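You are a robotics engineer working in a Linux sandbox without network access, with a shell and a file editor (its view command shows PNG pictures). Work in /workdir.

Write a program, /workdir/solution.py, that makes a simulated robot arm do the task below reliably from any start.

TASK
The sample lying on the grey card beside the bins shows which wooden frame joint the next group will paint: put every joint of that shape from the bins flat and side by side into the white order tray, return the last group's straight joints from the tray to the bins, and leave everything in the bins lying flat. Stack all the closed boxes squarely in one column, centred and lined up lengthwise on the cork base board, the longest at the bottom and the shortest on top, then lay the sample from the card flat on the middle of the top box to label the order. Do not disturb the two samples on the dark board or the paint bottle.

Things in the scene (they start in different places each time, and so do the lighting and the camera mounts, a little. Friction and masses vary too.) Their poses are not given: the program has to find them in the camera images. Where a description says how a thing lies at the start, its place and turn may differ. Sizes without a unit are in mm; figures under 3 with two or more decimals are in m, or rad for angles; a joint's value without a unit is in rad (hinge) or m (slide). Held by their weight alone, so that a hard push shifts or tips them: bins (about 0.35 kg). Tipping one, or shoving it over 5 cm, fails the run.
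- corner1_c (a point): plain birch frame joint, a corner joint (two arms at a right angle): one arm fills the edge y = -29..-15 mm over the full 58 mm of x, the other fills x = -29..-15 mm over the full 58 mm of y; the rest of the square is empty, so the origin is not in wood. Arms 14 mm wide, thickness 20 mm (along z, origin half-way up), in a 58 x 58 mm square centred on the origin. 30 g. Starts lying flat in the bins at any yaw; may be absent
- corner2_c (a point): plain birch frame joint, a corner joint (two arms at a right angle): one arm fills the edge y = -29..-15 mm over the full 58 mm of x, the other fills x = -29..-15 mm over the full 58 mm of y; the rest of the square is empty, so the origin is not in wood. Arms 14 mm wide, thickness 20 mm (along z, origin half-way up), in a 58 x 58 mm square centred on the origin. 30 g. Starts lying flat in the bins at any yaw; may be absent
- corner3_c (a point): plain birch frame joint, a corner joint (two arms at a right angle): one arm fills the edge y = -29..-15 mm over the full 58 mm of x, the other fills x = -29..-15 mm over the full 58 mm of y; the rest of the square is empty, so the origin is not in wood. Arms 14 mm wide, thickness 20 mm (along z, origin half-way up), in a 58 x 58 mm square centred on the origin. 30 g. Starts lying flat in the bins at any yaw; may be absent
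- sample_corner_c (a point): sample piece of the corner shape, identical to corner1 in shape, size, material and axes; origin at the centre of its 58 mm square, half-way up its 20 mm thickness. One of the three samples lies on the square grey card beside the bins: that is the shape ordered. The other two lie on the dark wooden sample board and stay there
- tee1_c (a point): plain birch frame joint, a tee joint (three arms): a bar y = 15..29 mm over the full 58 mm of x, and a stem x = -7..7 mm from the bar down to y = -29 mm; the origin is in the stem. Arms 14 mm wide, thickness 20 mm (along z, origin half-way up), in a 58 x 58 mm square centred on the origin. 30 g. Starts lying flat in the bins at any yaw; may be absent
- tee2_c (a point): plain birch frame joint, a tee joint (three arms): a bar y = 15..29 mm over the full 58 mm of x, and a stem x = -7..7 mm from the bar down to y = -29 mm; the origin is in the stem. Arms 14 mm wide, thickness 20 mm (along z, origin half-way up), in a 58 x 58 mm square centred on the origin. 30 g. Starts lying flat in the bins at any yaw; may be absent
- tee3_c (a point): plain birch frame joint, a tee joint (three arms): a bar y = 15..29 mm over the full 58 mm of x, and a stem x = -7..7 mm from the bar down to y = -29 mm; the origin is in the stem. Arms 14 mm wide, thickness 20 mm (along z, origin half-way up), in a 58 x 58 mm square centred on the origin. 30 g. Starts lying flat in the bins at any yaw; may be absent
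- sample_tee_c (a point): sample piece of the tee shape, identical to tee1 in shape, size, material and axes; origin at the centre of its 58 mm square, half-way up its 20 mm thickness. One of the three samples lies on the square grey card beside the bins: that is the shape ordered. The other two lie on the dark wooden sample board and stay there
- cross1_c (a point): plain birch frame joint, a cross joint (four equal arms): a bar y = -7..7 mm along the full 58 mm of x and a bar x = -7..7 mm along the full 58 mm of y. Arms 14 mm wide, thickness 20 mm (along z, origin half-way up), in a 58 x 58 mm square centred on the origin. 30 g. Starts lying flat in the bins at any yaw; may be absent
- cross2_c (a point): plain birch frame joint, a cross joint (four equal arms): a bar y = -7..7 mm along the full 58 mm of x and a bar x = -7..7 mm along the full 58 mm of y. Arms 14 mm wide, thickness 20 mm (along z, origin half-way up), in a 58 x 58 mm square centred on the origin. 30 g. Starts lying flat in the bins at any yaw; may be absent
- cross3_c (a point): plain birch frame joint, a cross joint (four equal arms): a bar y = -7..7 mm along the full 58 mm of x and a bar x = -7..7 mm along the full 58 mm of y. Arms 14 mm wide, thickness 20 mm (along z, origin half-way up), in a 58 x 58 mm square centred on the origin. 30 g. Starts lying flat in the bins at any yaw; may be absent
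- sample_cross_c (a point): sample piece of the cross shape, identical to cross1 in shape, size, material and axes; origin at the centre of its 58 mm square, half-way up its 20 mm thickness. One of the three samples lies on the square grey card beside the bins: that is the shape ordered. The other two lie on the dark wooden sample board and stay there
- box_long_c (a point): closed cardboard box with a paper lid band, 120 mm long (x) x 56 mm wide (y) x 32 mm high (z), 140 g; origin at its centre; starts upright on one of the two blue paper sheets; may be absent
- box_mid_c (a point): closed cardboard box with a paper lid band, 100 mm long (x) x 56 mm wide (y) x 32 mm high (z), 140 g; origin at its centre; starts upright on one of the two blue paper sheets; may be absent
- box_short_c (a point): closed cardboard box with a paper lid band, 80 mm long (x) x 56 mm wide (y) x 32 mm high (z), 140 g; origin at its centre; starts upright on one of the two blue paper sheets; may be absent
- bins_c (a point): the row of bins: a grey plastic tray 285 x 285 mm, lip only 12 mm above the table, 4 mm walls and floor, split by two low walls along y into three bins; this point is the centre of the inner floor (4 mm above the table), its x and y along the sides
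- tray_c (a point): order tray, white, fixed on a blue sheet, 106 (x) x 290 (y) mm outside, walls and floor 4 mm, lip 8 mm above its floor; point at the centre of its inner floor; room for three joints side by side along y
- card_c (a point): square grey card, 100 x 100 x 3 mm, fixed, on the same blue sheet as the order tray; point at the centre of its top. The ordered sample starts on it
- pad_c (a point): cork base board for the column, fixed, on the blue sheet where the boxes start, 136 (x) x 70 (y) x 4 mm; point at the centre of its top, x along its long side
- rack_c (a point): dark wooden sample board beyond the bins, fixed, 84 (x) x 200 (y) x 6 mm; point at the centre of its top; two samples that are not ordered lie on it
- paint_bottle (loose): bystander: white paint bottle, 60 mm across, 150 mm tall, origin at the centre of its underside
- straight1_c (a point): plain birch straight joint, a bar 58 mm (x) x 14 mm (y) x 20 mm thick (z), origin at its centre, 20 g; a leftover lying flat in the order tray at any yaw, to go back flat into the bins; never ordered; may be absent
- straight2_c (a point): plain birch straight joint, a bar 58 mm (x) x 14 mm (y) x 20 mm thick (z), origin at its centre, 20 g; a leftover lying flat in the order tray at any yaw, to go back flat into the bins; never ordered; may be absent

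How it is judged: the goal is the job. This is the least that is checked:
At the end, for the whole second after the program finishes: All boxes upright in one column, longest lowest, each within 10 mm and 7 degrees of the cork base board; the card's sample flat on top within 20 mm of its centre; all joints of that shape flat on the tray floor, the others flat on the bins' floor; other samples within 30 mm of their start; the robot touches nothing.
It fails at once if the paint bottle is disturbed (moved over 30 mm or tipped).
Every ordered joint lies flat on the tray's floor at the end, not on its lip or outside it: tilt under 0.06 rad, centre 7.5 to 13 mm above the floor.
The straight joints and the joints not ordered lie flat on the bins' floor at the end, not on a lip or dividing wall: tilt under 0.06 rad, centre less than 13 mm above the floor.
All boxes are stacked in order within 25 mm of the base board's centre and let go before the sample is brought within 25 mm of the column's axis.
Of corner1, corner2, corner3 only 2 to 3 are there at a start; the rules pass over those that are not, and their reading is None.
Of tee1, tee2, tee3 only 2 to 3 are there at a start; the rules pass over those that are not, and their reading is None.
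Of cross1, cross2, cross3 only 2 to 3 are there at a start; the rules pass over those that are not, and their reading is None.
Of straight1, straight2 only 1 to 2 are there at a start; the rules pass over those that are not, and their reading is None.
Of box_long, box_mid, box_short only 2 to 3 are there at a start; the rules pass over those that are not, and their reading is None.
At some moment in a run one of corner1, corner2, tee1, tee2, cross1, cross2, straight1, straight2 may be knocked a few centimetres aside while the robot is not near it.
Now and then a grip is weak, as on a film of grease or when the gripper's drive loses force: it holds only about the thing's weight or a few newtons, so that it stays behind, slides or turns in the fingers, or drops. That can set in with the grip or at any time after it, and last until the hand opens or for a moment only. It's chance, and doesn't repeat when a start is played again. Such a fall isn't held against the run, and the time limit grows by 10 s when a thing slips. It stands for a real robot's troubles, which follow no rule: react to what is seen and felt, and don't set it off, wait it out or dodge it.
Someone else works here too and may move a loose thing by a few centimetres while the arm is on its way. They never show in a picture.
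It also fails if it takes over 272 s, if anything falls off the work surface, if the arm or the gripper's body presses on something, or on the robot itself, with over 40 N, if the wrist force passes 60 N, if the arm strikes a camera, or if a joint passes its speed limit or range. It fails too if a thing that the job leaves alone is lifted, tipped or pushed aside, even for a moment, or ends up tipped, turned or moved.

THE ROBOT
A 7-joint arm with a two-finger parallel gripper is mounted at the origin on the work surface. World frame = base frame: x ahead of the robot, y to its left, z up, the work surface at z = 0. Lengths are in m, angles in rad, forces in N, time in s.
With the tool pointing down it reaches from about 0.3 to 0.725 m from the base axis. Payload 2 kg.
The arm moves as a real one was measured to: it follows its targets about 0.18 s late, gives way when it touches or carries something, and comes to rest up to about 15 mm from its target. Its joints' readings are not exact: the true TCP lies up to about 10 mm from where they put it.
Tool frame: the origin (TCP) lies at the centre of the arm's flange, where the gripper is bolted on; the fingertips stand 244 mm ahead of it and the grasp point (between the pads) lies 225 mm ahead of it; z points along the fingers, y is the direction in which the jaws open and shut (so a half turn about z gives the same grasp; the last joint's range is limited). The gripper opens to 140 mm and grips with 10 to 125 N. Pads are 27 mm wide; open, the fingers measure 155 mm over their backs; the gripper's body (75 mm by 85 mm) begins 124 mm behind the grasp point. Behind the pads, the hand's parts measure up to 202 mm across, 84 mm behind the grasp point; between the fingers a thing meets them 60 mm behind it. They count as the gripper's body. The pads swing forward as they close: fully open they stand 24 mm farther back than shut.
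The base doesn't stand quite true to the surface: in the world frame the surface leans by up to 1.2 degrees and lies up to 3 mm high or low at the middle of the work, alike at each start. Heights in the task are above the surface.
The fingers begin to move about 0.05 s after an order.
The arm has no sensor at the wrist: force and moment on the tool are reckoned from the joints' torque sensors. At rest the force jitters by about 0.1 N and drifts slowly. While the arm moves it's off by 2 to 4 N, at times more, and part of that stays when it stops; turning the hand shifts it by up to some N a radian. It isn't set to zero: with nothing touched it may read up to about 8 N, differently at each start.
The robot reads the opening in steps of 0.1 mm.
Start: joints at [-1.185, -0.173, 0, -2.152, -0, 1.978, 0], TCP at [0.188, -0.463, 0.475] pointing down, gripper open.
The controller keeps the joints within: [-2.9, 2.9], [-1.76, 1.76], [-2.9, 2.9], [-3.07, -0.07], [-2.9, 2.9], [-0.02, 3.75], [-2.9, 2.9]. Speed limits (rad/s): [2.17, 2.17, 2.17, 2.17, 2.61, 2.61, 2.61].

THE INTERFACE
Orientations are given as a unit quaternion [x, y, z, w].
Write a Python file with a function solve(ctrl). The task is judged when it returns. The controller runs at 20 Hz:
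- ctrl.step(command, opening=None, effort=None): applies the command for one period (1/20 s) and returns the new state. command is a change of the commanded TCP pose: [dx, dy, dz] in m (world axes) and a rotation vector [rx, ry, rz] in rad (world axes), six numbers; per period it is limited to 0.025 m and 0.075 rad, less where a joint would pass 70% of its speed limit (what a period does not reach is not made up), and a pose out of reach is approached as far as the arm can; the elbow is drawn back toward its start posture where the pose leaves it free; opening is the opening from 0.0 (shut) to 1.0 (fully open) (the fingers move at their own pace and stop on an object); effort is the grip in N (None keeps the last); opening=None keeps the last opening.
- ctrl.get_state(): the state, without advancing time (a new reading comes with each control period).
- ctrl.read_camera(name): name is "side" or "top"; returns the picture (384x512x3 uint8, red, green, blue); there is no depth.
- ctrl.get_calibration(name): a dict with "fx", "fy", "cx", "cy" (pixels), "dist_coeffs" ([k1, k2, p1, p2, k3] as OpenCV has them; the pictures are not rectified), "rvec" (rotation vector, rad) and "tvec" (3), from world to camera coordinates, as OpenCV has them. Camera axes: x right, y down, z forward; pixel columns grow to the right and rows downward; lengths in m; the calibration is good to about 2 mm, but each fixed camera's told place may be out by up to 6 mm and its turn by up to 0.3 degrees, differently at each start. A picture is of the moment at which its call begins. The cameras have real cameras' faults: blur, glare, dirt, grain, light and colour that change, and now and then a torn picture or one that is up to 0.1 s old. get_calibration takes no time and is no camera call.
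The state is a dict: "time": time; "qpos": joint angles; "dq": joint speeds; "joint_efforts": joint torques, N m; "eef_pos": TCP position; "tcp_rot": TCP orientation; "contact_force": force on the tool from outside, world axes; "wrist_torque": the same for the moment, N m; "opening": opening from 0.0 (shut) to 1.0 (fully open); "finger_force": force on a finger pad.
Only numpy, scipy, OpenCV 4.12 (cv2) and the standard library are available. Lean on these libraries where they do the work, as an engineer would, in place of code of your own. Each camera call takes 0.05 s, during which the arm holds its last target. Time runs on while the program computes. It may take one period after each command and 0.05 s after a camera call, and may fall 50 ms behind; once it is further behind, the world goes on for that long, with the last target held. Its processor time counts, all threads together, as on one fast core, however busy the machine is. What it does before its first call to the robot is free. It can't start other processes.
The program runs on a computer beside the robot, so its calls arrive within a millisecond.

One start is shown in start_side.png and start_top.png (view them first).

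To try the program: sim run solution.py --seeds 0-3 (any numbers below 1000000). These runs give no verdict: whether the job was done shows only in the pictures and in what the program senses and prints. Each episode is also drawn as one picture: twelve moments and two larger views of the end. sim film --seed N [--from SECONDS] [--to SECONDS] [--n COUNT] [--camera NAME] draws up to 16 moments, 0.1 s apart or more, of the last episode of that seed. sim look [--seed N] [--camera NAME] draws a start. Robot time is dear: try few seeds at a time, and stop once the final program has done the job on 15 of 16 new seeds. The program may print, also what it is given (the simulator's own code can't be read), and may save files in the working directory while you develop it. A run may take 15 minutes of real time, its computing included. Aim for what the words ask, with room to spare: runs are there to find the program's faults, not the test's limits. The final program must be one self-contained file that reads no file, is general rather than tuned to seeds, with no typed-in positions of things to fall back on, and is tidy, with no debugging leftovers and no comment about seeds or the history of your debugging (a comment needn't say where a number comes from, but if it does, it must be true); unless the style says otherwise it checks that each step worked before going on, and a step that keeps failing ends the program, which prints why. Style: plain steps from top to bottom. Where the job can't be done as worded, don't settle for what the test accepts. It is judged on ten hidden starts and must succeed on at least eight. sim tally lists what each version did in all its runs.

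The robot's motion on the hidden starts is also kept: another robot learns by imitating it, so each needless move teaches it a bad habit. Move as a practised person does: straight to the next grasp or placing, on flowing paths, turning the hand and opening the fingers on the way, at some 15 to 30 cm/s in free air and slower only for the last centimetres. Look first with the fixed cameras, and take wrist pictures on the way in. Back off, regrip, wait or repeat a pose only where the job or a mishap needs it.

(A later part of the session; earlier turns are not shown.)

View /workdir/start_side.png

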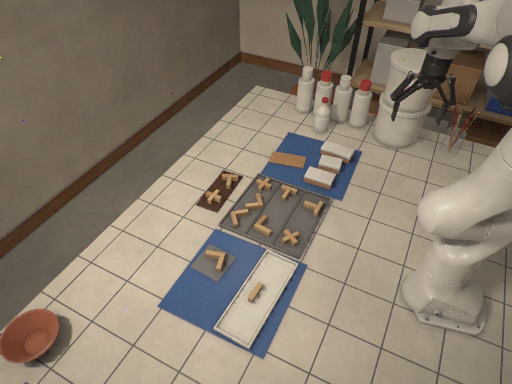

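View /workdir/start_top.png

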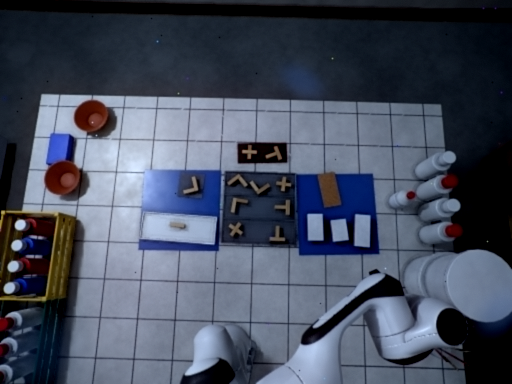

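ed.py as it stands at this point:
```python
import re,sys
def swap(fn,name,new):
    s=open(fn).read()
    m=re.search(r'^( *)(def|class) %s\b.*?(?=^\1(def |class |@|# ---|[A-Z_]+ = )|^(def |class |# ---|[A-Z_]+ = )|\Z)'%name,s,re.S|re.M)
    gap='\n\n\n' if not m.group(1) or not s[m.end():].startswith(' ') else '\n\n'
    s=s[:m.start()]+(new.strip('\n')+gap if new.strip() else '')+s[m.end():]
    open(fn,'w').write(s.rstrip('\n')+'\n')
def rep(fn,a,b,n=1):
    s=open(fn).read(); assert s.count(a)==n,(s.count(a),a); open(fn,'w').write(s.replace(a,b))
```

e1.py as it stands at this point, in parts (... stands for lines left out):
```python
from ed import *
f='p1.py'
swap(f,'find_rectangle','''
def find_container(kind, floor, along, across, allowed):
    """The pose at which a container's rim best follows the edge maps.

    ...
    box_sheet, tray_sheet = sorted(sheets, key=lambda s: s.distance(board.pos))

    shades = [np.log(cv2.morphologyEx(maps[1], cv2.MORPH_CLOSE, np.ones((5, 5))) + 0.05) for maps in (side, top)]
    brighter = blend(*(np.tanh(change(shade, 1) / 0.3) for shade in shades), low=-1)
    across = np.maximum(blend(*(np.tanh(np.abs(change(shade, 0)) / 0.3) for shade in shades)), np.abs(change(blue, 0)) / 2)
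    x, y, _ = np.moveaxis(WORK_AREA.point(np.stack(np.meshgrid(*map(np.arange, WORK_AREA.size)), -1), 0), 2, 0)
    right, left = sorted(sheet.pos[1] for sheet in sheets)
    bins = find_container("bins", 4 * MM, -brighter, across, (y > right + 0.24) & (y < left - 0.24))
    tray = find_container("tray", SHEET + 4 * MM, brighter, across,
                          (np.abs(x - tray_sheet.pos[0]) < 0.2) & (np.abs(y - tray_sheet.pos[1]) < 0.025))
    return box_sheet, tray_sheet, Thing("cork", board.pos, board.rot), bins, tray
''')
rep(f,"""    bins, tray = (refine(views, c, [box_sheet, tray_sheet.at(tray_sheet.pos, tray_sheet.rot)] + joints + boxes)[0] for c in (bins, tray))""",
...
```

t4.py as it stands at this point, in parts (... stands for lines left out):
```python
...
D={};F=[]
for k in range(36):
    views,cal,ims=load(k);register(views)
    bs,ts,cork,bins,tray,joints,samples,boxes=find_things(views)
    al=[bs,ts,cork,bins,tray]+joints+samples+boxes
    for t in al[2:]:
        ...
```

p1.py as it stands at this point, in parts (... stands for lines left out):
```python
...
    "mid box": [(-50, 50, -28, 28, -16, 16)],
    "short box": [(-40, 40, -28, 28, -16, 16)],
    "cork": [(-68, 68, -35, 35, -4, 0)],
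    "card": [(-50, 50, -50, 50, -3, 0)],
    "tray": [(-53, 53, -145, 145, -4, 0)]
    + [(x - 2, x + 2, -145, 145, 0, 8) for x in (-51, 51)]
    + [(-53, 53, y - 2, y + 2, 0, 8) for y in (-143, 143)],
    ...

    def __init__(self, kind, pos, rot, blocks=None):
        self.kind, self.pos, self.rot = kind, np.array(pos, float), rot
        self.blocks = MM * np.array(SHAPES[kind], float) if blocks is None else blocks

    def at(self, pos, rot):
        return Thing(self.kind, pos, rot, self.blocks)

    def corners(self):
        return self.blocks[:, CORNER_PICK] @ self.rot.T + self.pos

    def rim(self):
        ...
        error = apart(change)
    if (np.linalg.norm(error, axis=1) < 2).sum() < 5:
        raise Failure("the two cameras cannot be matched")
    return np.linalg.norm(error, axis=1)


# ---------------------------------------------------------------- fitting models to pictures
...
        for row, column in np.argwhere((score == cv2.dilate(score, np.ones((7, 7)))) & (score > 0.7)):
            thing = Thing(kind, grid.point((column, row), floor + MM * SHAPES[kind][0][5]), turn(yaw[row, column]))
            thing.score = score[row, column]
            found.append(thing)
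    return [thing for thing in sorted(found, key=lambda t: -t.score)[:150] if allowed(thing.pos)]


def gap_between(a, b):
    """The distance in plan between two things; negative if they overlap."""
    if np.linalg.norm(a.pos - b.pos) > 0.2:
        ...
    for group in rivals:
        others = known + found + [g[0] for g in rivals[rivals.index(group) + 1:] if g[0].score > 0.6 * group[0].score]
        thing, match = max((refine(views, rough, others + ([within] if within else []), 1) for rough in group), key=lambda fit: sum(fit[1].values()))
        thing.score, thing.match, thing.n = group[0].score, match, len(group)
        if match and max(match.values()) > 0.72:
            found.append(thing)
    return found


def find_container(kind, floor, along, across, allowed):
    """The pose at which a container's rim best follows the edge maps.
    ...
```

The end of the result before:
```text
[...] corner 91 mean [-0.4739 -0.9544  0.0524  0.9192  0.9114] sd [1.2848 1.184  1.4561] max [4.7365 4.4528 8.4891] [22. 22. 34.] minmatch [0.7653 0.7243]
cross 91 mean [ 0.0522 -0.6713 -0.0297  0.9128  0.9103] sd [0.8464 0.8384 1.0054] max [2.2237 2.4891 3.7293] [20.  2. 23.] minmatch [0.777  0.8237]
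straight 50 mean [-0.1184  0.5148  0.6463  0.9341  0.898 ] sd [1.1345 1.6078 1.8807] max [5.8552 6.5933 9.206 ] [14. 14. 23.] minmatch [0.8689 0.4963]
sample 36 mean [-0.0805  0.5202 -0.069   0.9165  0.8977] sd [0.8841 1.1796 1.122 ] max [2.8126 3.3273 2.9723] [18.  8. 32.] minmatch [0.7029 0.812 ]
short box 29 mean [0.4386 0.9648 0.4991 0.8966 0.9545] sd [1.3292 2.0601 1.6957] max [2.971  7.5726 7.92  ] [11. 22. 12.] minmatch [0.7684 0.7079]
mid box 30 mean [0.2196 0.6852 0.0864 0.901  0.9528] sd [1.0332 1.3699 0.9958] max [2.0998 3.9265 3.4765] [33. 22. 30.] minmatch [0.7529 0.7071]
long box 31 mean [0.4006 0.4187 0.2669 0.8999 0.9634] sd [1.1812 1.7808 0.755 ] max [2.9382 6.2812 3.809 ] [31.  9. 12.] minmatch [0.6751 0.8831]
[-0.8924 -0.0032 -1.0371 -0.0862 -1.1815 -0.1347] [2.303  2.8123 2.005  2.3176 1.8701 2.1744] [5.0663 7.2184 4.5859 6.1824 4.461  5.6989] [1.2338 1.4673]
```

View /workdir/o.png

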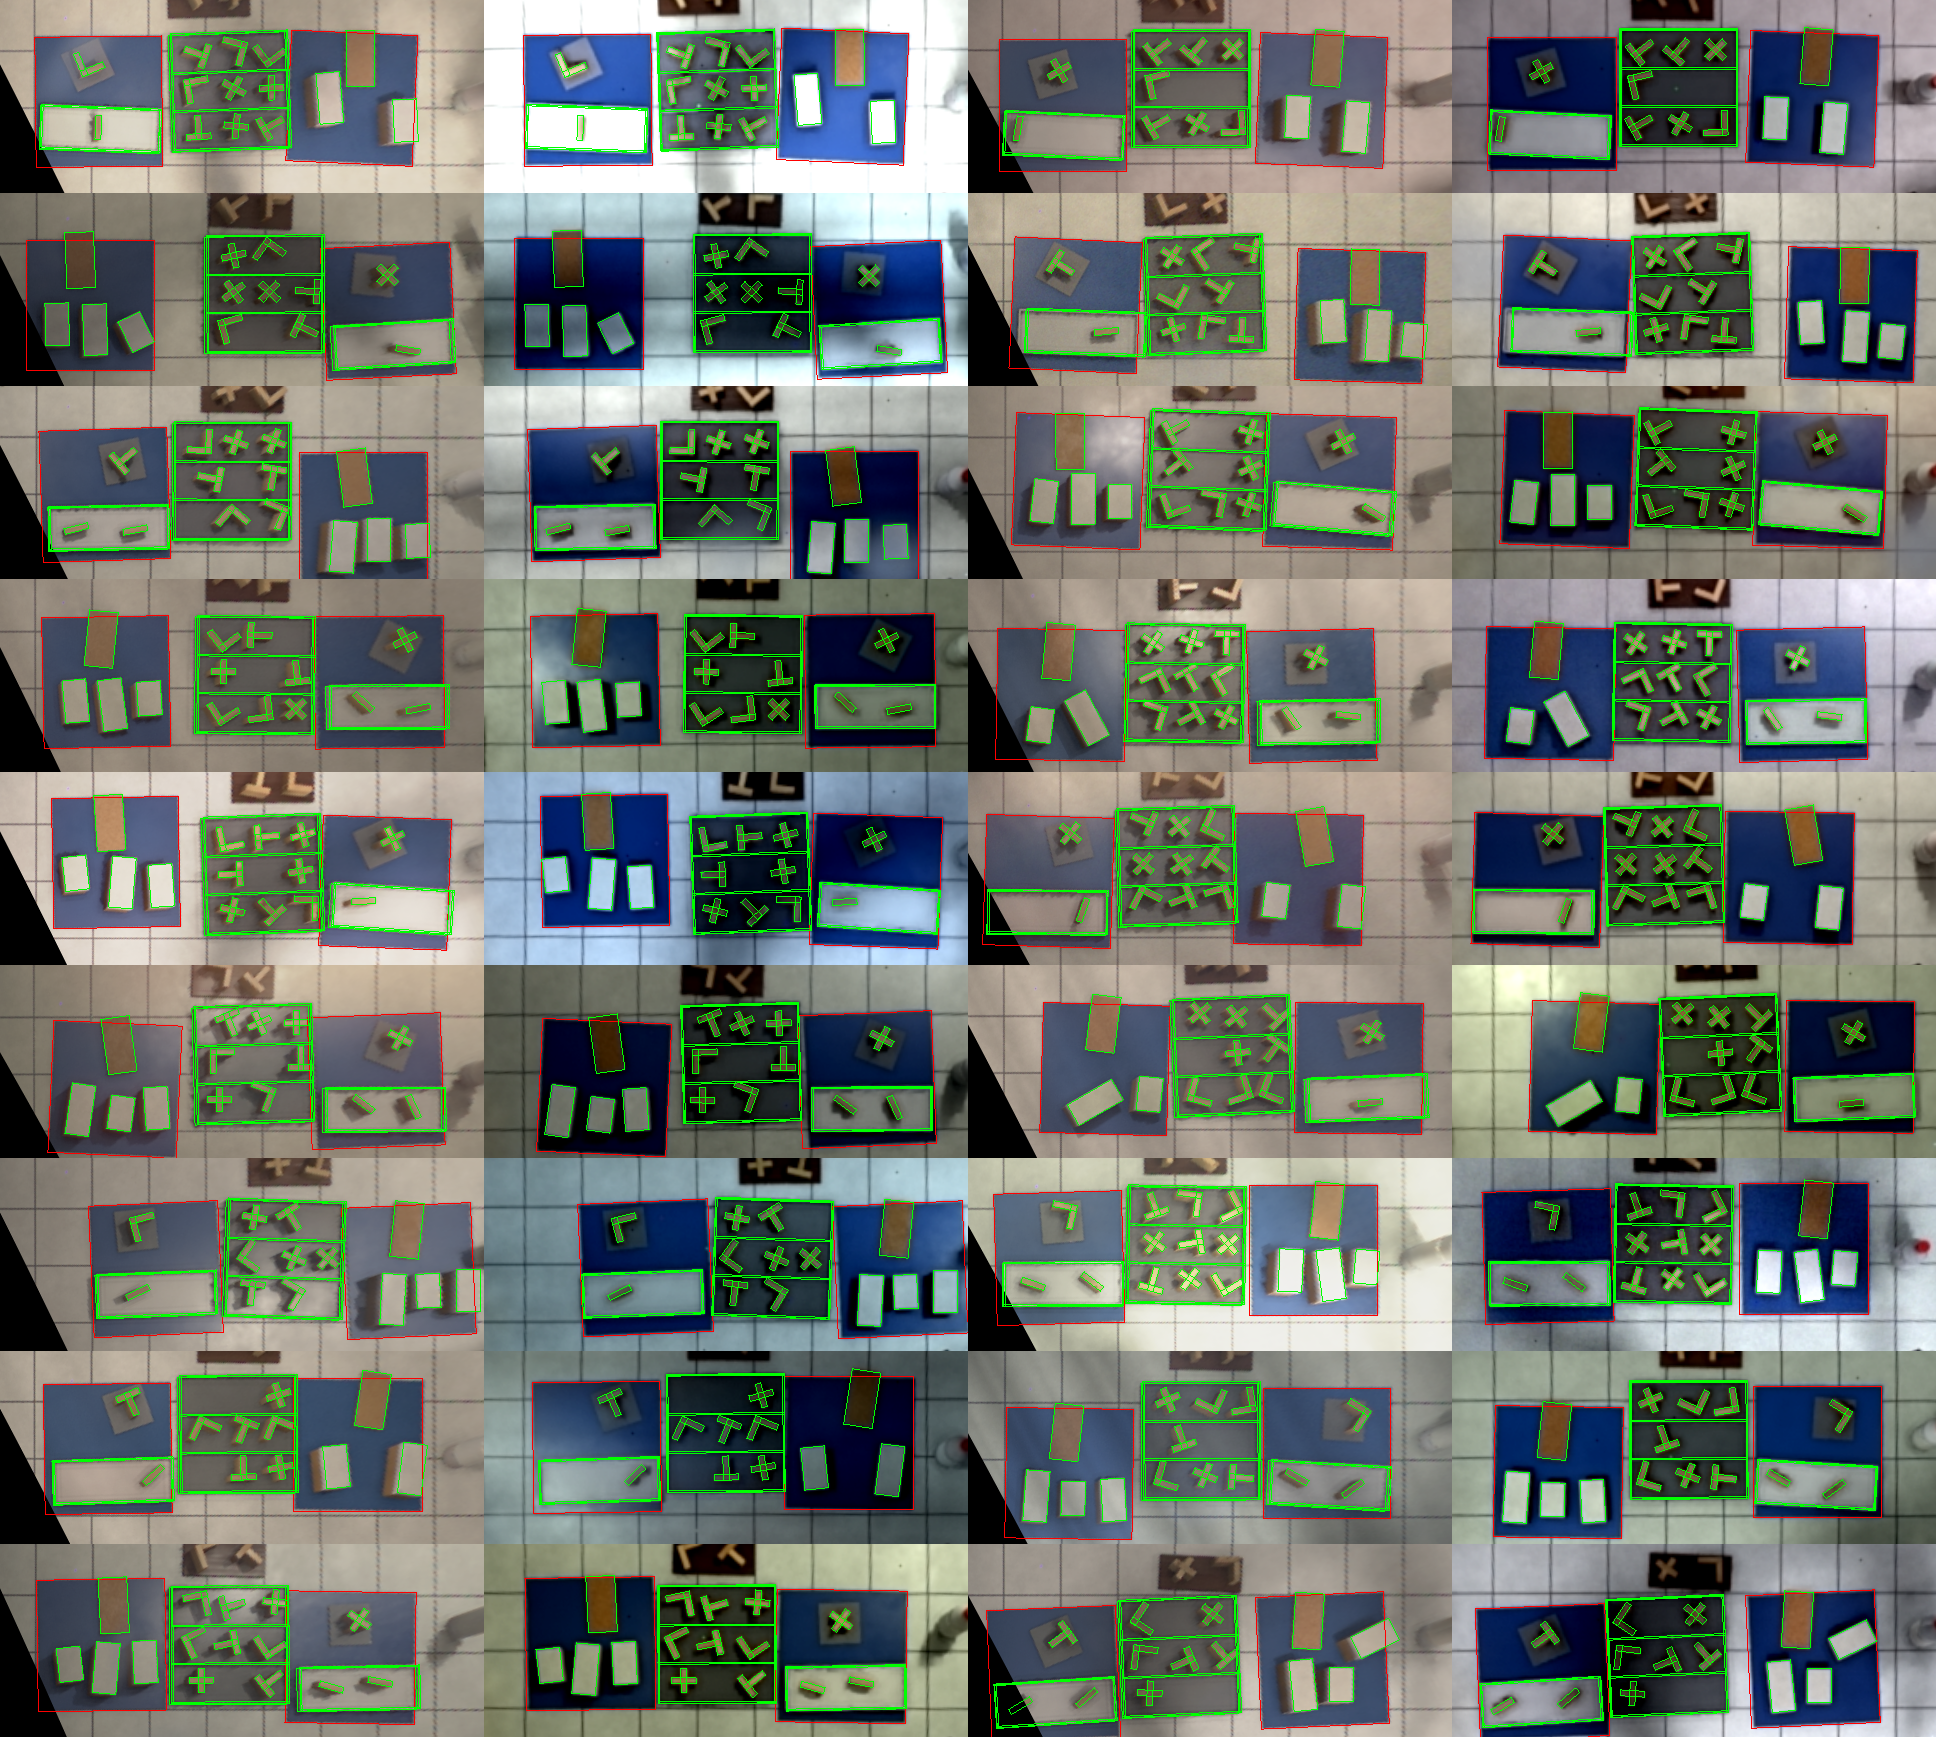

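```bash
cd /workdir; cat > e1.py <<'E'
from ed import *
f='p1.py'
swap(f,'find_container','''
def find_container(kind, floor, edges, allowed):
    """The pose at which a container's rim best follows the maps of its near, far, right and left edges."""
    nx, ny = (int(round(MM * half / WORK_AREA.res)) for half in SHAPES[kind][0][1:4:2])
    middle, best = (np.array(WORK_AREA.size) - 1) / 2, (-np.inf,)
    for degrees in range(-12, 13, 2):
        warp = cv2.getRotationMatrix2D(tuple(middle), degrees, 1)
        near, far, right, left, where = (cv2.warpAffine(np.float32(m), warp, WORK_AREA.size) for m in (*edges, allowed))
        near, far = (np.roll(cv2.blur(m, (1, 2 * ny + 1)), n, 1) for m, n in ((near, nx), (far, -nx)))
        right, left = (np.roll(cv2.blur(m, (2 * nx + 1, 1)), n, 0) for m, n in ((right, ny), (left, -ny)))
        _, value, _, pixel = cv2.minMaxLoc(near + far + np.minimum(near, far) + right + left, np.uint8(where > 0.5))
        if value > best[0]:
            best = (value, cv2.invertAffineTransform(warp) @ [*pixel, 1], np.radians(degrees))
    return Thing(kind, WORK_AREA.point(best[1], floor), turn(best[2]))
''')
s=open(f).read()
a=s.index("    brighter = blend(");b=s.index("    return box_sheet, tray_sheet, Thing(")
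s=s[:a]+'''    brighter_x, brighter_y = (blend(*(np.tanh(change(shade, axis) / 0.3) for shade in shades), low=-1) for axis in (1, 0))
    bluer_y = change(blue, 0) / 2
    x, y, _ = np.moveaxis(WORK_AREA.point(np.stack(np.meshgrid(*map(np.arange, WORK_AREA.size)), -1), 0), 2, 0)
    right, left = sorted(sheet.pos[1] for sheet in sheets)
    edges = (-brighter_x, brighter_x, np.maximum(-brighter_y, -bluer_y), np.maximum(brighter_y, bluer_y))
    bins = find_container("bins", 4 * MM, edges, (y > right + 0.24) & (y < left - 0.24))
    edges = (brighter_x, -brighter_x, np.maximum(-bluer_y, 0), np.maximum(bluer_y, 0))
    on_sheet = (np.abs(x - tray_sheet.pos[0]) < 0.15) & (np.abs(y - tray_sheet.pos[1]) < 0.025)
    tray = find_container("tray", SHEET + 4 * MM, edges, on_sheet)
'''+s[b:]
open(f,'w').write(s)
E
python3 e1.py; export OPENBLAS_NUM_THREADS=1; python3 t4.py | head -3
cp p1.py solution.py; cat > e1.py <<'E'
from ed import *
f='solution.py'
swap(f,'find_things','')
rep(f,'''    "card": [(-50, 50, -50, 50, -3, 0)],\n''','')
rep(f,"    return np.linalg.norm(error, axis=1)\n","")
rep(f,"        thing.score, thing.match, thing.n = group[0].score, match, len(group)\n","")
rep(f,"            found.append(thing)\n    return found\n\n\ndef find_container","            thing.usual.update(match)\n            found.append(thing)\n    return found\n\n\ndef find_container")
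rep(f,"""if blocks is None else blocks
""","""if blocks is None else blocks
        self.score = 0.0                           # how strongly the search proposed it
        self.usual = {"side": 0.9, "top": 0.9}     # how well it last matched in each camera
        self.checked = True                        # seen at this pose since it was last handled
        self.misses = 0                            # pictures in a row that did not show it there
        self.tries = 0                             # times the hand has gone for it
""")
E
python3 e1.py; cat >> solution.py <<'E'


def find_fingertips(view, backdrop, flange, gap):
    """How far the fingertips in a side picture are, in plan, from where `flange` puts them; None if unclear."""
    camera, (pads, links) = view.camera, finger_hulls(flange, gap)
    tip = flange[:3, 3] + (TIP - pad_retreat(gap)) * flange[:3, 2]
    origin = np.round(camera.project(tip)) - 40
    shape = soften(fill(np.zeros((320, 320), np.uint8), (camera.project(pads) - origin + 0.5) * 4 - 0.5, 255), (80, 80), camera.blur)
    above = fill(np.zeros((80, 80), np.uint8), camera.project(links) - origin, 1)
    rows, columns = np.nonzero(grow(shape > 0.5, 2) > grow(above, 1))
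    if len(rows) < 40:
        return None
    finger, shift = shape[rows, columns][None, :, None], np.zeros(2)
    for step in (1.0, 0.2):
        shifts = shift + step * np.array(list(itertools.product(range(-4, 5), repeat=2)))
        pixels = np.float32(origin + np.c_[columns, rows] + shifts[:, None])
        now, before = (cv2.remap(image, pixels, None, cv2.INTER_LINEAR) for image in (view.rgb, backdrop))
        known, before = before[..., 3:] > 0.99, before[..., :3]

        def dot(a, b):
            return (known * a * b).sum(1, dtype=float)
        # In each colour: now = dark * finger + gain * ground, against now = gain * before.
        ground = (1 - finger) * before
        ff, fg, gg, fn, gn = dot(finger, finger), dot(finger, ground), dot(ground, ground), dot(finger, now), dot(ground, now)
        dark, gain = (gg * fn - fg * gn) / (ff * gg - fg ** 2 + 1), (ff * gn - fg * fn) / (ff * gg - fg ** 2 + 1)
        left = (dot(now, now) - dark * fn - gain * gn).sum(1)
        without = (dot(now, now) - dot(before, now) ** 2 / (dot(before, before) + 1)).sum(1)
        plausible = (gain.mean(1) > 0.55) & (dark.sum(1) < 0.85 * (gain * before.mean(1)).sum(1)) & (known.mean((1, 2)) > 0.6)
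        score = plausible * (1 - left / (without + 1))
        shift = shifts[score.argmax()]
    if score.max() < 0.75:
        return None
    return (camera.locate(camera.project(tip) + shift, tip[2]) - tip)[:2]


# ---------------------------------------------------------------- the arm

def hand_rotation(yaw, tilt):
    """Fingers down, turned by yaw and tilted about the jaws' axis."""
    c, s = np.cos(tilt), np.sin(tilt)
    return turn(yaw) @ np.array([[c, 0, s], [0, -1, 0], [s, 0, -c]])


def hand_angles(rot):
    return np.arctan2(rot[0, 1], -rot[1, 1]), np.arctan2(rot[2, 0], -rot[2, 2])


class Arm:
    """Leads the fingertips along a route of poses (x, y, z, yaw, tilt), rounding its corners.

    A lead point runs along the route at constant speeds; a moving average of it is the
    reference, and feedback on the joint readings takes out the arm's friction and sag.
    """
    SMOOTHING = np.convolve(np.ones(5), np.ones(5)) / 25
    LAG, GAIN, INTEGRAL_GAIN, TURN_SPEED = 0.18, 0.5, 4.0, 1.0

    def __init__(self, ctrl):
        self.ctrl, self.sightings, self.hand_eye = ctrl, [], np.zeros((3, 2))
        self.forces, self.past = deque(maxlen=12), deque(maxlen=10)
        self.read(ctrl.get_state())
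        self.sent = self.state["eef_pos"], Rotation.from_quat(self.state["tcp_rot"])
        self.trim, self.order, self.guard, self.bumped = np.zeros(6), (None, None), None, False
        self.lead = np.r_[self.pos, hand_angles(self.rot)]
        self.halt()

    def read(self, state):
        self.state, self.gap, self.frames = state, state["opening"] * STROKE, link_frames(state["qpos"])
        self.rot = self.frames[6, :3, :3]
        tip = self.frames[6, :3, 3] + TIP * self.rot[:, 2]
        self.offset = np.r_[np.r_[1, tip[0] - 0.5, tip[1]] @ self.hand_eye, 0]
        self.frames[:, :3, 3] += self.offset
        self.pos = tip + self.offset
        self.forces.append(state["contact_force"][2])

    def learn(self, tip, offset, speed):
        """Refit the offset between the arm and the cameras, a plane over the table, to one more sighting."""
        self.sightings.append((1, tip[0] - 0.5, tip[1], *offset, MM + 0.012 * speed))
        data = np.array(self.sightings)
        places, offsets, noise = data[:, :3], data[:, 3:5], data[:, 5]
        prior, self.hand_eye = np.diag(1 / np.array([2.5 * MM, 0.003, 0.003]) ** 2), np.zeros((3, 2))
        for spread in (4 * MM, 2 * MM, 1.5 * MM, 1.5 * MM):
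            weight = 1 / noise ** 2 / (1 + ((offsets - places @ self.hand_eye) ** 2).sum(1) / spread ** 2) ** 2
            self.hand_eye = np.linalg.solve(prior + places.T * weight @ places, places.T * weight @ offsets)

    def halt(self):
        """Stay where the hand is."""
        yaw, tilt = hand_angles(self.rot)
        self.lead = np.r_[self.pos, self.lead[3] + wrap(yaw - self.lead[3]), tilt]
        self.route, self.trail = deque(), deque([self.lead] * len(self.SMOOTHING), maxlen=len(self.SMOOTHING))
        self.past.extend([np.r_[self.state["time"], self.lead]] * self.past.maxlen)

    def follow(self, route):
        self.route, self.guard, self.bumped = deque(route), None, False

    def grip(self, gap, force=None):
        self.order = (gap / STROKE, force)

    def duration(self, start, end, speed):
        return max(np.linalg.norm((end - start)[:3]) / speed, np.abs(end - start)[3:].max() / self.TURN_SPEED)

    @property
    def time_left(self):
        starts = [self.lead] + [pose for pose, _ in self.route]
        return sum(self.duration(start, *leg) for start, leg in zip(starts, self.route))

    @property
    def arrived(self):
        return not self.route and np.allclose(self.trail[0], self.lead, atol=1e-5)

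    @property
    def speed(self):
        tip_velocity = sum(dq * np.cross(f[:3, 2], self.pos - f[:3, 3]) for dq, f in zip(self.state["dq"], self.frames))
        return np.linalg.norm(tip_velocity)

    def watch_for_contact(self):
        if self.guard is None:
            self.guard = np.median(self.forces) + CONTACT_FORCE

    def tick(self):
        """One control period."""
        if self.state["time"] > TIME_LIMIT:
            raise Failure("out of time")
        left = PERIOD
        while self.route and left > 0:
            needed = self.duration(self.lead, *self.route[0])
            if needed <= left:
                self.lead = self.route.popleft()[0]
            else:
                self.lead = self.lead + (self.route[0][0] - self.lead) * left / needed
            left -= needed
        self.trail.append(self.lead)
        reference = self.SMOOTHING @ np.array(self.trail)
        self.read(self.ctrl.get_state())
        self.past.append(np.r_[self.state["time"], reference])
        past = np.array(self.past).T
        due = np.array([np.interp(self.state["time"] - self.LAG, past[0], column) for column in past[1:]])
        self.error = np.r_[due[:3] - self.pos, Rotation.from_matrix(hand_rotation(*due[3:]) @ self.rot.T).as_rotvec()]
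        self.trim = np.clip(self.trim + self.INTEGRAL_GAIN * PERIOD * self.error, -TRIM_LIMIT, TRIM_LIMIT)
        push = self.trim + self.GAIN * self.error

        # The wanted pose, as the controller's uncalibrated readings would have it.
        told = Rotation.from_quat(self.state["tcp_rot"])
        rot = Rotation.from_rotvec(push[3:]) * Rotation.from_matrix(hand_rotation(*reference[3:]) @ self.rot.T) * told
        tip = reference[:3] + push[:3] - self.pos + self.state["eef_pos"] + told.apply([0, 0, TIP])
        move, spin = tip - rot.apply([0, 0, TIP]) - self.sent[0], (rot * self.sent[1].inv()).as_rotvec()
        move, spin = (v * min(1, most / (np.linalg.norm(v) + 1e-12)) for v, most in ((move, 0.022), (spin, 0.068)))
        self.sent = self.sent[0] + move, Rotation.from_rotvec(spin) * self.sent[1]
        self.read(self.ctrl.step(np.r_[move, spin], *self.order))
        self.forces.pop()
        if self.guard is not None and self.state["contact_force"][2] > self.guard:
            self.halt()
            self.guard, self.bumped = None, True

    def finish(self):
        while not self.arrived:
            self.tick()

    def move_fingers(self, gap, force=None):
        """Open or close, and wait until the fingers have stopped."""
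        self.grip(gap, force)
        gaps = [self.gap]
        while len(gaps) < 4 or (abs(gaps[-1] - gaps[-2]) > 0.3 * MM and len(gaps) < 30):
            self.tick()
            gaps.append(self.gap)


# ---------------------------------------------------------------- what is on the table

class Scene:
    """Finds everything at the start, and keeps track of the loose things while the arm works."""

    def __init__(self, ctrl, arm):
        self.ctrl, self.arm, self.held = ctrl, arm, None
        self.cameras = {name: Camera(name, ctrl.get_calibration(name)) for name in ("side", "top")}
        views = self.still_views()
        register(views)
        self.box_sheet, self.tray_sheet, cork, bins, tray = find_furniture(views)
        sheets, res = [self.box_sheet, self.tray_sheet], 3 * MM
        self.joints = find_all(views, ORDERABLE, Grid(bins.pos, 0.16, res), bins.pos[2], [], lambda p: bins.distance(p) < -0.02, 9)
        self.joints += find_all(views, ("straight",), Grid(tray.pos, (0.08, 0.17), res), tray.pos[2], [],
                                lambda p: tray.distance(p) < -0.008, 2)
        samples = find_all(views, ORDERABLE, Grid(self.tray_sheet.pos, 0.18, res), CARD_TOP, self.joints,
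                           lambda p: self.tray_sheet.distance(p) < -0.01 and tray.distance(p) > 0.025, 1)
        self.boxes = find_all(views, BOXES, Grid(self.box_sheet.pos, 0.19, res), SHEET, [cork],
                              lambda p: self.box_sheet.distance(p) < -0.015, 3, self.box_sheet)
        self.boxes.sort(key=lambda box: BOXES.index(box.kind))
        self.cork, self.bins, self.tray = (refine(views, t, sheets + self.joints + self.boxes)[0] for t in (cork, bins, tray))
        self.bottles = find_bottles(views[1])

        kinds = [thing.kind for thing in self.joints + self.boxes]
        if not (samples and all(2 <= kinds.count(kind) <= 3 for kind in ORDERABLE) and "straight" in kinds
                and 2 <= len(self.boxes) == len({box.kind for box in self.boxes})):
            raise Failure(f"the pictures show {len(samples)} sample and an impossible set of things: {kinds}")
        self.sample, self.card_centre = samples[0], samples[0].pos
        self.loose, self.fixed = self.joints + self.boxes + samples, sheets + [self.cork]
        self.backdrop = np.dstack([views[0].rgb, views[0].free])

    def hidden(self, name):
        return arm_shadow(self.cameras[name], self.arm.frames, self.arm.gap, self.held is not None)

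    def still_views(self):
        """Both cameras, each as the median of three pictures."""
        pictures = {name: [] for name in self.cameras}
        for _, name in itertools.product(range(3), self.cameras):
            pictures[name].append(self.ctrl.read_camera(name))
        return [View(self.cameras[name], np.median(np.float32(pictures[name]), 0), self.hidden(name)) for name in pictures]

    def others(self, thing):
        return [other for other in self.loose if other is not thing and other is not self.held]

    def in_sight(self, name, thing):
        """The share of a thing that a camera can see past the arm."""
        u, v = np.round(self.cameras[name].project(thing.rim())).astype(int).T
        inside = (u >= 0) & (u < 512) & (v >= 0) & (v < 384)
        return (self.hidden(name)[v[inside], u[inside]] == 0).sum() / len(u)

    def floor_under(self, thing):
        """The height of the surface under a thing's middle."""
        levels = [0.0] + [t.pos[2] for t in self.fixed + [self.bins, self.tray] if t.distance(thing.pos) < 0]
        if thing is self.sample or thing.kind == self.sample.kind:
            levels += [CARD_TOP] * int(np.linalg.norm((thing.pos - self.card_centre)[:2]) < 0.04)
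        return max(levels + [b.top for b in self.boxes if b.distance(thing.pos) < 0 and b.top < thing.pos[2]])

    def put(self, thing, pos, rot):
        """Note a thing's new pose; the first side picture no longer holds there."""
        known = np.ones(self.backdrop.shape[:2], np.uint8)
        for place in (thing, thing.at(pos, rot)):
            fill(known, self.cameras["side"].project(place.corners()), 0)
        self.backdrop[..., 3] *= cv2.erode(known, np.ones((3, 3)))
        thing.pos, thing.rot = pos, rot

    def look(self, wanted=(), names=None):
        """Take pictures on the move and bring the loose things up to date.  True if one of them changed."""
        before = [(thing.at(thing.pos, thing.rot), thing.misses > 1) for thing in self.loose]
        if names is None:
            wanted = list(wanted) + [t for t in self.loose if not t.checked and t is not self.held]
            names = ["side"] + ["top"] * any(self.in_sight("side", t) < 0.6 < self.in_sight("top", t) for t in wanted)
        things = self.others(None)
        # Whatever seems to have changed is looked at again, for it may still slide or the picture be torn.
        for _ in range(3):
            views = []
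            for name in names:
                self.arm.read(self.ctrl.get_state())
                hidden = self.hidden(name)
                flange, gap, tip, offset, speed = self.arm.frames[6], self.arm.gap, self.arm.pos, self.arm.offset, self.arm.speed
                views.append(View(self.cameras[name], self.ctrl.read_camera(name), hidden))
                if name == "side" and self.held is None:
                    shift = find_fingertips(views[-1], self.backdrop, flange, gap)
                    if shift is not None:
                        self.arm.learn(tip, offset[:2] + shift, speed)
                self.arm.tick()
            things = [thing for thing in things if self.track(thing, views, thing in wanted)]
            self.arm.tick()
            if not things:
                break
        return any(displacement(thing, old) > 2.5 * MM or (thing.misses > 1) != lost for thing, (old, lost) in zip(self.loose, before))

    def track(self, thing, views, closely):
        """Check one thing against new pictures.  True if it was not where it was thought to be."""
        others = self.fixed + self.others(thing)
        patches = [(view, Patch(view, thing, others)) for view in views]
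        views = [view for view, patch in patches if patch.seen > 0.55]
        if not views:
            return False
        shortfall = min(thing.usual[p.camera.name] - p.match(thing) for view, p in patches if view in views)
        if shortfall < 0.08 and thing.checked and not closely:
            thing.misses = 0
            return False
        fit, match = refine(views, thing, others, 1)
        self.arm.tick()
        if min(thing.usual[name] - value for name, value in match.items()) > 0.1:
            fit, match = max([(fit, match)] + self.fits_near(thing, views, 0.075), key=lambda f: quality(f[1]))
        if quality(match) < GOOD_MATCH:
            thing.misses += 1
            return thing.misses < 2
        moved = displacement(fit, thing) > 3.5 * MM
        if moved or not thing.checked:
            self.put(thing, fit.pos, fit.rot)
        thing.usual.update({name: max(value, 0.75) for name, value in match.items()})
        thing.checked, thing.misses = True, 0
        return moved

    def fits_near(self, thing, views, reach):
        """The best upright fits of a thing within reach of where it was."""
        others, fits, half = self.others(thing), [], thing.blocks[0, 5]
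        floors = [5 * MM] + [box.top for box in self.boxes if box is not thing and box.distance(thing.pos) < 0.02 and thing.bottom > box.top - 0.01]
        for floor in floors:
            known = [t for t in others + [self.cork] if t.top > floor + MM]
            rough = proposals(views, (thing.kind,), Grid(thing.pos, reach + 0.05, 3 * MM), floor, known,
                              lambda p: np.linalg.norm((p - thing.pos)[:2]) < reach)
            self.arm.tick()
            for guess in rough[:2]:
                guess.pos = views[0].camera.onto_plane(guess.pos, self.floor_under(guess) + half)
                fits.append(refine(views, guess, self.fixed + others))
                self.arm.tick()
        return fits


def quality(match):
    return np.mean(list(match.values())) if match else 0.0


def displacement(a, b):
    """The largest move of a thing's outline between two poses, symmetry aside."""
    angle = abs(wrap(a.yaw - b.yaw, 2 * np.pi / SYMMETRY[a.kind])) + abs(a.tilt - b.tilt)
    return max(np.linalg.norm(a.pos - b.pos), angle * a.blocks[0, 1])


# ---------------------------------------------------------------- choosing grasps, spots and routes

Grasp = namedtuple("Grasp", "cost pose gap width held_pos held_rot")


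def finger_marks(inner, outer):
    """Plan outline, in the hand's frame, of the fingers as they move between two openings."""
    y0, y1 = round(inner / 2, 4), round(outer / 2 + PAD_THICK, 4)
    return outline(((-PAD_HALF, PAD_HALF, y0, y1), (-PAD_HALF, PAD_HALF, -y1, -y0)))


def clearance(points, obstacles):
    """The least plan distance from each set of points to the obstacles, up to 3 cm."""
    least = np.full(points.shape[:-2], 0.03)
    low, high = points.reshape(-1, 3).min(0)[:2] - 0.1, points.reshape(-1, 3).max(0)[:2] + 0.1
    for other in obstacles:
        if other.kind in LANES:
            least = np.minimum(least, other.distance(points, first_block=1).min(-1))
        elif (other.pos[:2] > low).all() and (other.pos[:2] < high).all():
            least = np.minimum(least, other.distance(points).min(-1))
    return least


def tightness(distance, enough):
    """A cost that grows as a distance falls below what is enough."""
    return 16 * np.maximum(1 - distance / enough, 0) ** 2 + 30 * (distance < 0.5 * MM)


def wrist_yaws(yaw, pos):
    """The turn of the hand equal to `yaw` that is nearest the middle of the wrist's range, and its cost."""
    bearing = np.arctan2(pos[..., 1], pos[..., 0])
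    twist = wrap(yaw - bearing)
    return bearing + twist, 0.3 * twist ** 2 + 100 * (np.abs(twist) > 2.5)


def bottle_cost(scene, pose, gap):
    hand = np.array([[-0.02, 0.02, -hand_half_width(gap), hand_half_width(gap)]])
    distances = [rectangle_distance((bottle - pose[:3]) @ turn(pose[3]), hand)[0] - 0.03 for bottle in scene.bottles]
    return 1500 * max(5 * MM - min(distances, default=1), 0)


def choose_grasp(scene, thing, spots):
    """The grasp that leaves the fingers most room and needs least turning on the way there and on to a spot."""
    half, floor, grasps = thing.blocks[0, 5], scene.floor_under(thing), []
    normal = thing.rot[:, 2] * np.sign(thing.rot[2, 2])
    obstacles = scene.others(thing) + [scene.bins, scene.tray]
    tops = [other.top for other in obstacles]
    spot = spots[spots[:, 4].argmin()]
    spot_yaws = np.unique(spots[spots[:, 4] < spot[4] + 0.5, 3])
    for x, y, degrees, width, penalty in GRASPS[thing.kind]:
        axis = thing.rot @ turn(np.radians(degrees))[:, 0]
        heading = np.arctan2(axis[1], axis[0])
        # The pads, closing, level the thing along the jaws' axis.
        levelled = Rotation.align_vectors(turn(heading)[:, 0], axis)[0].as_matrix() @ thing.rot
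        middle, width = thing.pos + thing.rot @ [x * MM, y * MM, 0], width * MM
        for depth, margin in itertools.product(*((DEPTHS["box"], MARGINS["box"]) if thing.kind in BOXES else (DEPTHS["joint"], MARGINS["joint"]))):
            gap = min(width + 2 * margin[0] * MM, STROKE)
            lean = np.arctan2(-normal @ turn(heading + np.pi / 2)[:, 0], normal[2])
            tilt = np.clip(lean, -MOST_TILT, MOST_TILT)
            tip = middle + hand_rotation(heading + np.pi / 2, tilt)[:, 2] * (depth[0] * MM - half + pad_retreat(width))
            lowest = tip[2] - pad_retreat(width) - PAD_HALF * abs(np.sin(tilt))
            tip[2] += max(floor + 3 * MM - lowest, 0)
            lowest = max(lowest, floor + 3 * MM)
            frame = turn(heading + np.pi / 2).T
            free = min(thing.distance(finger_marks(gap, gap) @ frame + middle).min(),
                       clearance(finger_marks(width, gap) @ frame + middle, [o for o, top in zip(obstacles, tops) if top > lowest - 1.5 * MM]))
            cost = penalty + depth[1] + margin[1] + tightness(free, 8 * MM) + 40 * axis[2] ** 2
            for flip in (0, 1):
                yaw, twist = wrist_yaws(heading + np.pi / 2 + flip * np.pi, tip)
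                pose = np.r_[tip, yaw, tilt * (1 - 2 * flip)]
                rot = hand_rotation(*pose[3:])
                held_pos, held_rot = rot.T @ (middle - levelled @ [x * MM, y * MM, 0] - tip), rot.T @ levelled
                ends, end_twist = wrist_yaws(spot_yaws + hand_angles(held_rot.T)[0], spot[:3])
                turning = abs(yaw - scene.arm.lead[3]) + twist + (np.abs(ends - yaw) + end_twist).min()
                grasps.append(Grasp(cost + turning + bottle_cost(scene, pose, gap), pose, gap, width, held_pos, held_rot))
    return min(grasps, key=lambda grasp: grasp.cost)


def spread_out(poses, points):
    """The points of a shape at each of many plan poses (x, y, z, yaw)."""
    c, s = np.cos(poses[:, 3:4]), np.sin(poses[:, 3:4])
    x, y = points[:, 0], points[:, 1]
    return poses[:, None, :3] + np.stack([c * x - s * y, s * x + c * y, 0 * c * x], -1)


def spots_on(base, thing, xs, ys, quarter_turns):
    """Upright poses (x, y, z, yaw, cost) of a thing on a base, given in the base's frame."""
    local = np.array(list(itertools.product(xs, ys, [thing.blocks[0, 5]], np.pi / 2 * np.array(quarter_turns), [0])))
    return np.c_[local[:, :3] @ turn(base.yaw).T + base.pos, local[:, 3] + base.yaw, local[:, 4]]


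def crowding(scene, thing, spots, enough):
    """The cost of how close a thing would lie, at each spot, to the other things."""
    rim = outline(tuple(map(tuple, thing.blocks[:, :4])), 12 * MM)
    return tightness(clearance(spread_out(spots, rim), [o for o in scene.others(thing) if o.top > spots[0, 2] - 8 * MM]), enough)


def tray_spots(scene, thing):
    """Square to the tray on its middle line, best at one of three places and next to its fellows."""
    spots = spots_on(scene.tray, thing, [0], np.linspace(-1.2, 1.2, 25) * TRAY_PITCH, range(4))
    along = scene.tray.local(spots[:, :3])[:, 1]
    spots[:, 4] = crowding(scene, thing, spots, 12 * MM) + 350 * np.abs(wrap(along, TRAY_PITCH))
    fellows = [t.pos for t in scene.others(thing) if t.kind == thing.kind and lies_in(scene.tray, t)]
    if fellows:
        spots[:, 4] += 5 * (np.linalg.norm(spots[:, None, :3] - fellows, axis=2).min(1) > 1.5 * TRAY_PITCH)
    return spots


def bin_spots(scene, thing):
    """Along the middle of a bin, well clear of the other joints."""
    turns = (1, 3, 0, 2) if thing.kind == "straight" else range(4)
    spots = spots_on(scene.bins, thing, MM * np.array([-93, 0, 93]), np.linspace(-0.096, 0.096, 17), turns)
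    spots[:, 4] = crowding(scene, thing, spots, 20 * MM)
    return spots


def column_spots(scene, thing):
    """Centred on the cork board, on top of the boxes that belong under the thing."""
    below = scene.boxes[:scene.boxes.index(thing)] if thing in scene.boxes else scene.boxes
    spots = spots_on(scene.cork, thing, [0], [0], (0, 2) if thing in scene.boxes else range(4))
    spots[:, 2] += BOX_HEIGHT * len(below)
    return spots


def sheet_spots(scene, box):
    """Out of the way on the blue sheet."""
    spots = spots_on(scene.box_sheet, box, *[np.linspace(-0.1, 0.1, 7)] * 2, range(4))
    near_cork = tightness(clearance(spread_out(spots, outline((tuple(box.blocks[0, :4]),), 0.02)), [scene.cork]), 0.025)
    out_of_reach = 50 * (np.abs(np.linalg.norm(spots[:, :2], axis=1) - 0.53) > 0.17)
    spots[:, 4] = crowding(scene, box, spots, 0.025) + near_cork + out_of_reach
    return spots


def choose_spot(scene, thing, grasp, spots):
    """The hand pose at which to let go, and the thing's pose there."""
    spots = spots[np.argsort(spots[:, 4], kind="stable")]
    spots = spots[spots[:, 4] < spots[0, 4] + 12]
    yaw, tilt = hand_angles(grasp.held_rot.T)
    tips = spots[:, :3] + (spread_out(spots, -(grasp.held_rot.T @ grasp.held_pos)[None])[:, 0] - spots[:, :3])
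    tips[:, 2] = spots[:, 2] - (grasp.held_rot.T @ grasp.held_pos)[2]
    yaws, twist = wrist_yaws(spots[:, 3] + yaw, tips)
    poses = np.c_[tips, yaws, np.full(len(tips), tilt)]
    lowest = tips[0, 2] - pad_retreat(grasp.width) - PAD_HALF * abs(np.sin(tilt))
    obstacles = [o for o in scene.others(thing) + [scene.bins, scene.tray] if o.top > lowest - MM]
    free = clearance(spread_out(poses, finger_marks(grasp.width, grasp.width + 2 * LET_GO)), obstacles)
    lead = scene.arm.lead
    cost = spots[:, 4] + tightness(free, 7 * MM) + twist + np.abs(yaws - lead[3]) + 10 * np.linalg.norm(tips - lead[:3], axis=1)
    best = cost.argmin()
    return poses[best], thing.at(spots[best, :3], turn(spots[best, 3]))


def route_to(scene, goal, hang=0.0):
    """Up, over everything on the way, and straight down to the goal.  `hang`: how far a held thing reaches below the tips."""
    start = scene.arm.lead
    share = np.linspace(0, 1, 25)
    line = start + share[:, None] * (goal - start)
    span = 0.055 if scene.held is None else 0.025 + np.abs(scene.held.blocks).max()
    heights = np.full(len(line), 0.024)
    for other in scene.others(None):
        heights = np.where(other.distance(line[:, :3]) < span, np.maximum(heights, other.top), heights)
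    heights += hang + HEADROOM
    heights[0] = max(heights[0], start[2])
    heights[-1] = max(heights[-1] + 0.012, goal[2] + 0.045)
    line[:, 2] = heights
    route, i = [(line[0], RISE_SPEED)], 0
    while i < len(line) - 1:
        slopes = (heights[i + 1:] - heights[i]) / (share[i + 1:] - share[i])
        i += len(slopes) - np.argmax(slopes[::-1] > slopes.max() - 1e-9)
        route.append((line[i], TRAVEL_SPEED))
    return route + [(goal + [0, 0, 0.022, 0, 0], SINK_SPEED), (goal, TOUCH_SPEED)]


# ---------------------------------------------------------------- handling one thing

def lies_in(container, thing):
    """Flat on the container's floor, within its walls."""
    return container.room(thing.rim()) > -3 * MM and thing.tilt < 0.1 and thing.pos[2] < container.pos[2] + 13 * MM


def travel(scene, wanted, upset):
    """Follow the route, looking now and then and twice on the way down.  False as soon as upset(changed) holds."""
    arm = scene.arm
    last_looks, next_look = [1.05, 0.4], arm.time_left - 0.25
    while not arm.arrived:
        changed = False
        if last_looks and arm.time_left < last_looks[0]:
            last_looks.pop(0)
            changed = scene.look(wanted) if scene.held is None or last_looks else False
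        elif last_looks and last_looks[0] + 0.5 < arm.time_left < next_look and scene.held is None:
            changed, next_look = scene.look(), arm.time_left - 1.0
        else:
            arm.tick()
        if len(arm.route) == 1:
            arm.watch_for_contact()
        if upset(changed):
            return False
    return True


def pick(scene, thing, find_spots, still_next):
    """Go to a thing and grip it.  Returns the grasp, or None if the job has to be thought over."""
    arm = scene.arm
    aimed = {t: t.at(t.pos, t.rot) for t in scene.loose if np.linalg.norm(t.pos - thing.pos) < 0.2}

    def upset(changed):
        near = [t for t in scene.loose if t is thing or gap_between(t, thing) < 0.04]
        return changed and (thing.misses > 1 or not still_next() or any(t not in aimed or displacement(t, aimed[t]) > 2.5 * MM for t in near))

    grasp = choose_grasp(scene, thing, find_spots(scene, thing))
    arm.follow(route_to(scene, grasp.pose))
    while arm.pos[2] < arm.route[0][0][2] - 0.035 and len(arm.route) > 3 and arm.lead[2] < arm.route[0][0][2] - MM:
        arm.tick()
    opened = False
    if not travel(scene, [thing], upset):
        return None
    thing.tries += 1
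    return grasp
E
```

```text
cork 36 mean [-0.8803  0.8984 -0.0691  0.9858  0.9351] sd [1.156  0.9446 0.4627] max [3.1653 2.5315 1.1955] [28. 34. 11.] minmatch [0.963  0.6214]
bins 36 mean [ 0.0552  0.2706 -0.0608  0.8373  0.8194] sd [0.5662 0.9831 0.1581] max [2.0445 3.5436 0.3888] [25.  3.  8.] minmatch [0.716  0.6506]
tray 36 mean [-0.4017  0.9978 -0.0364  0.9237  0.9302] sd [0.5462 0.9639 0.1527] max [1.7308 3.019  0.4166] [32. 12. 20.] minmatch [0.8535 0.8514]
```

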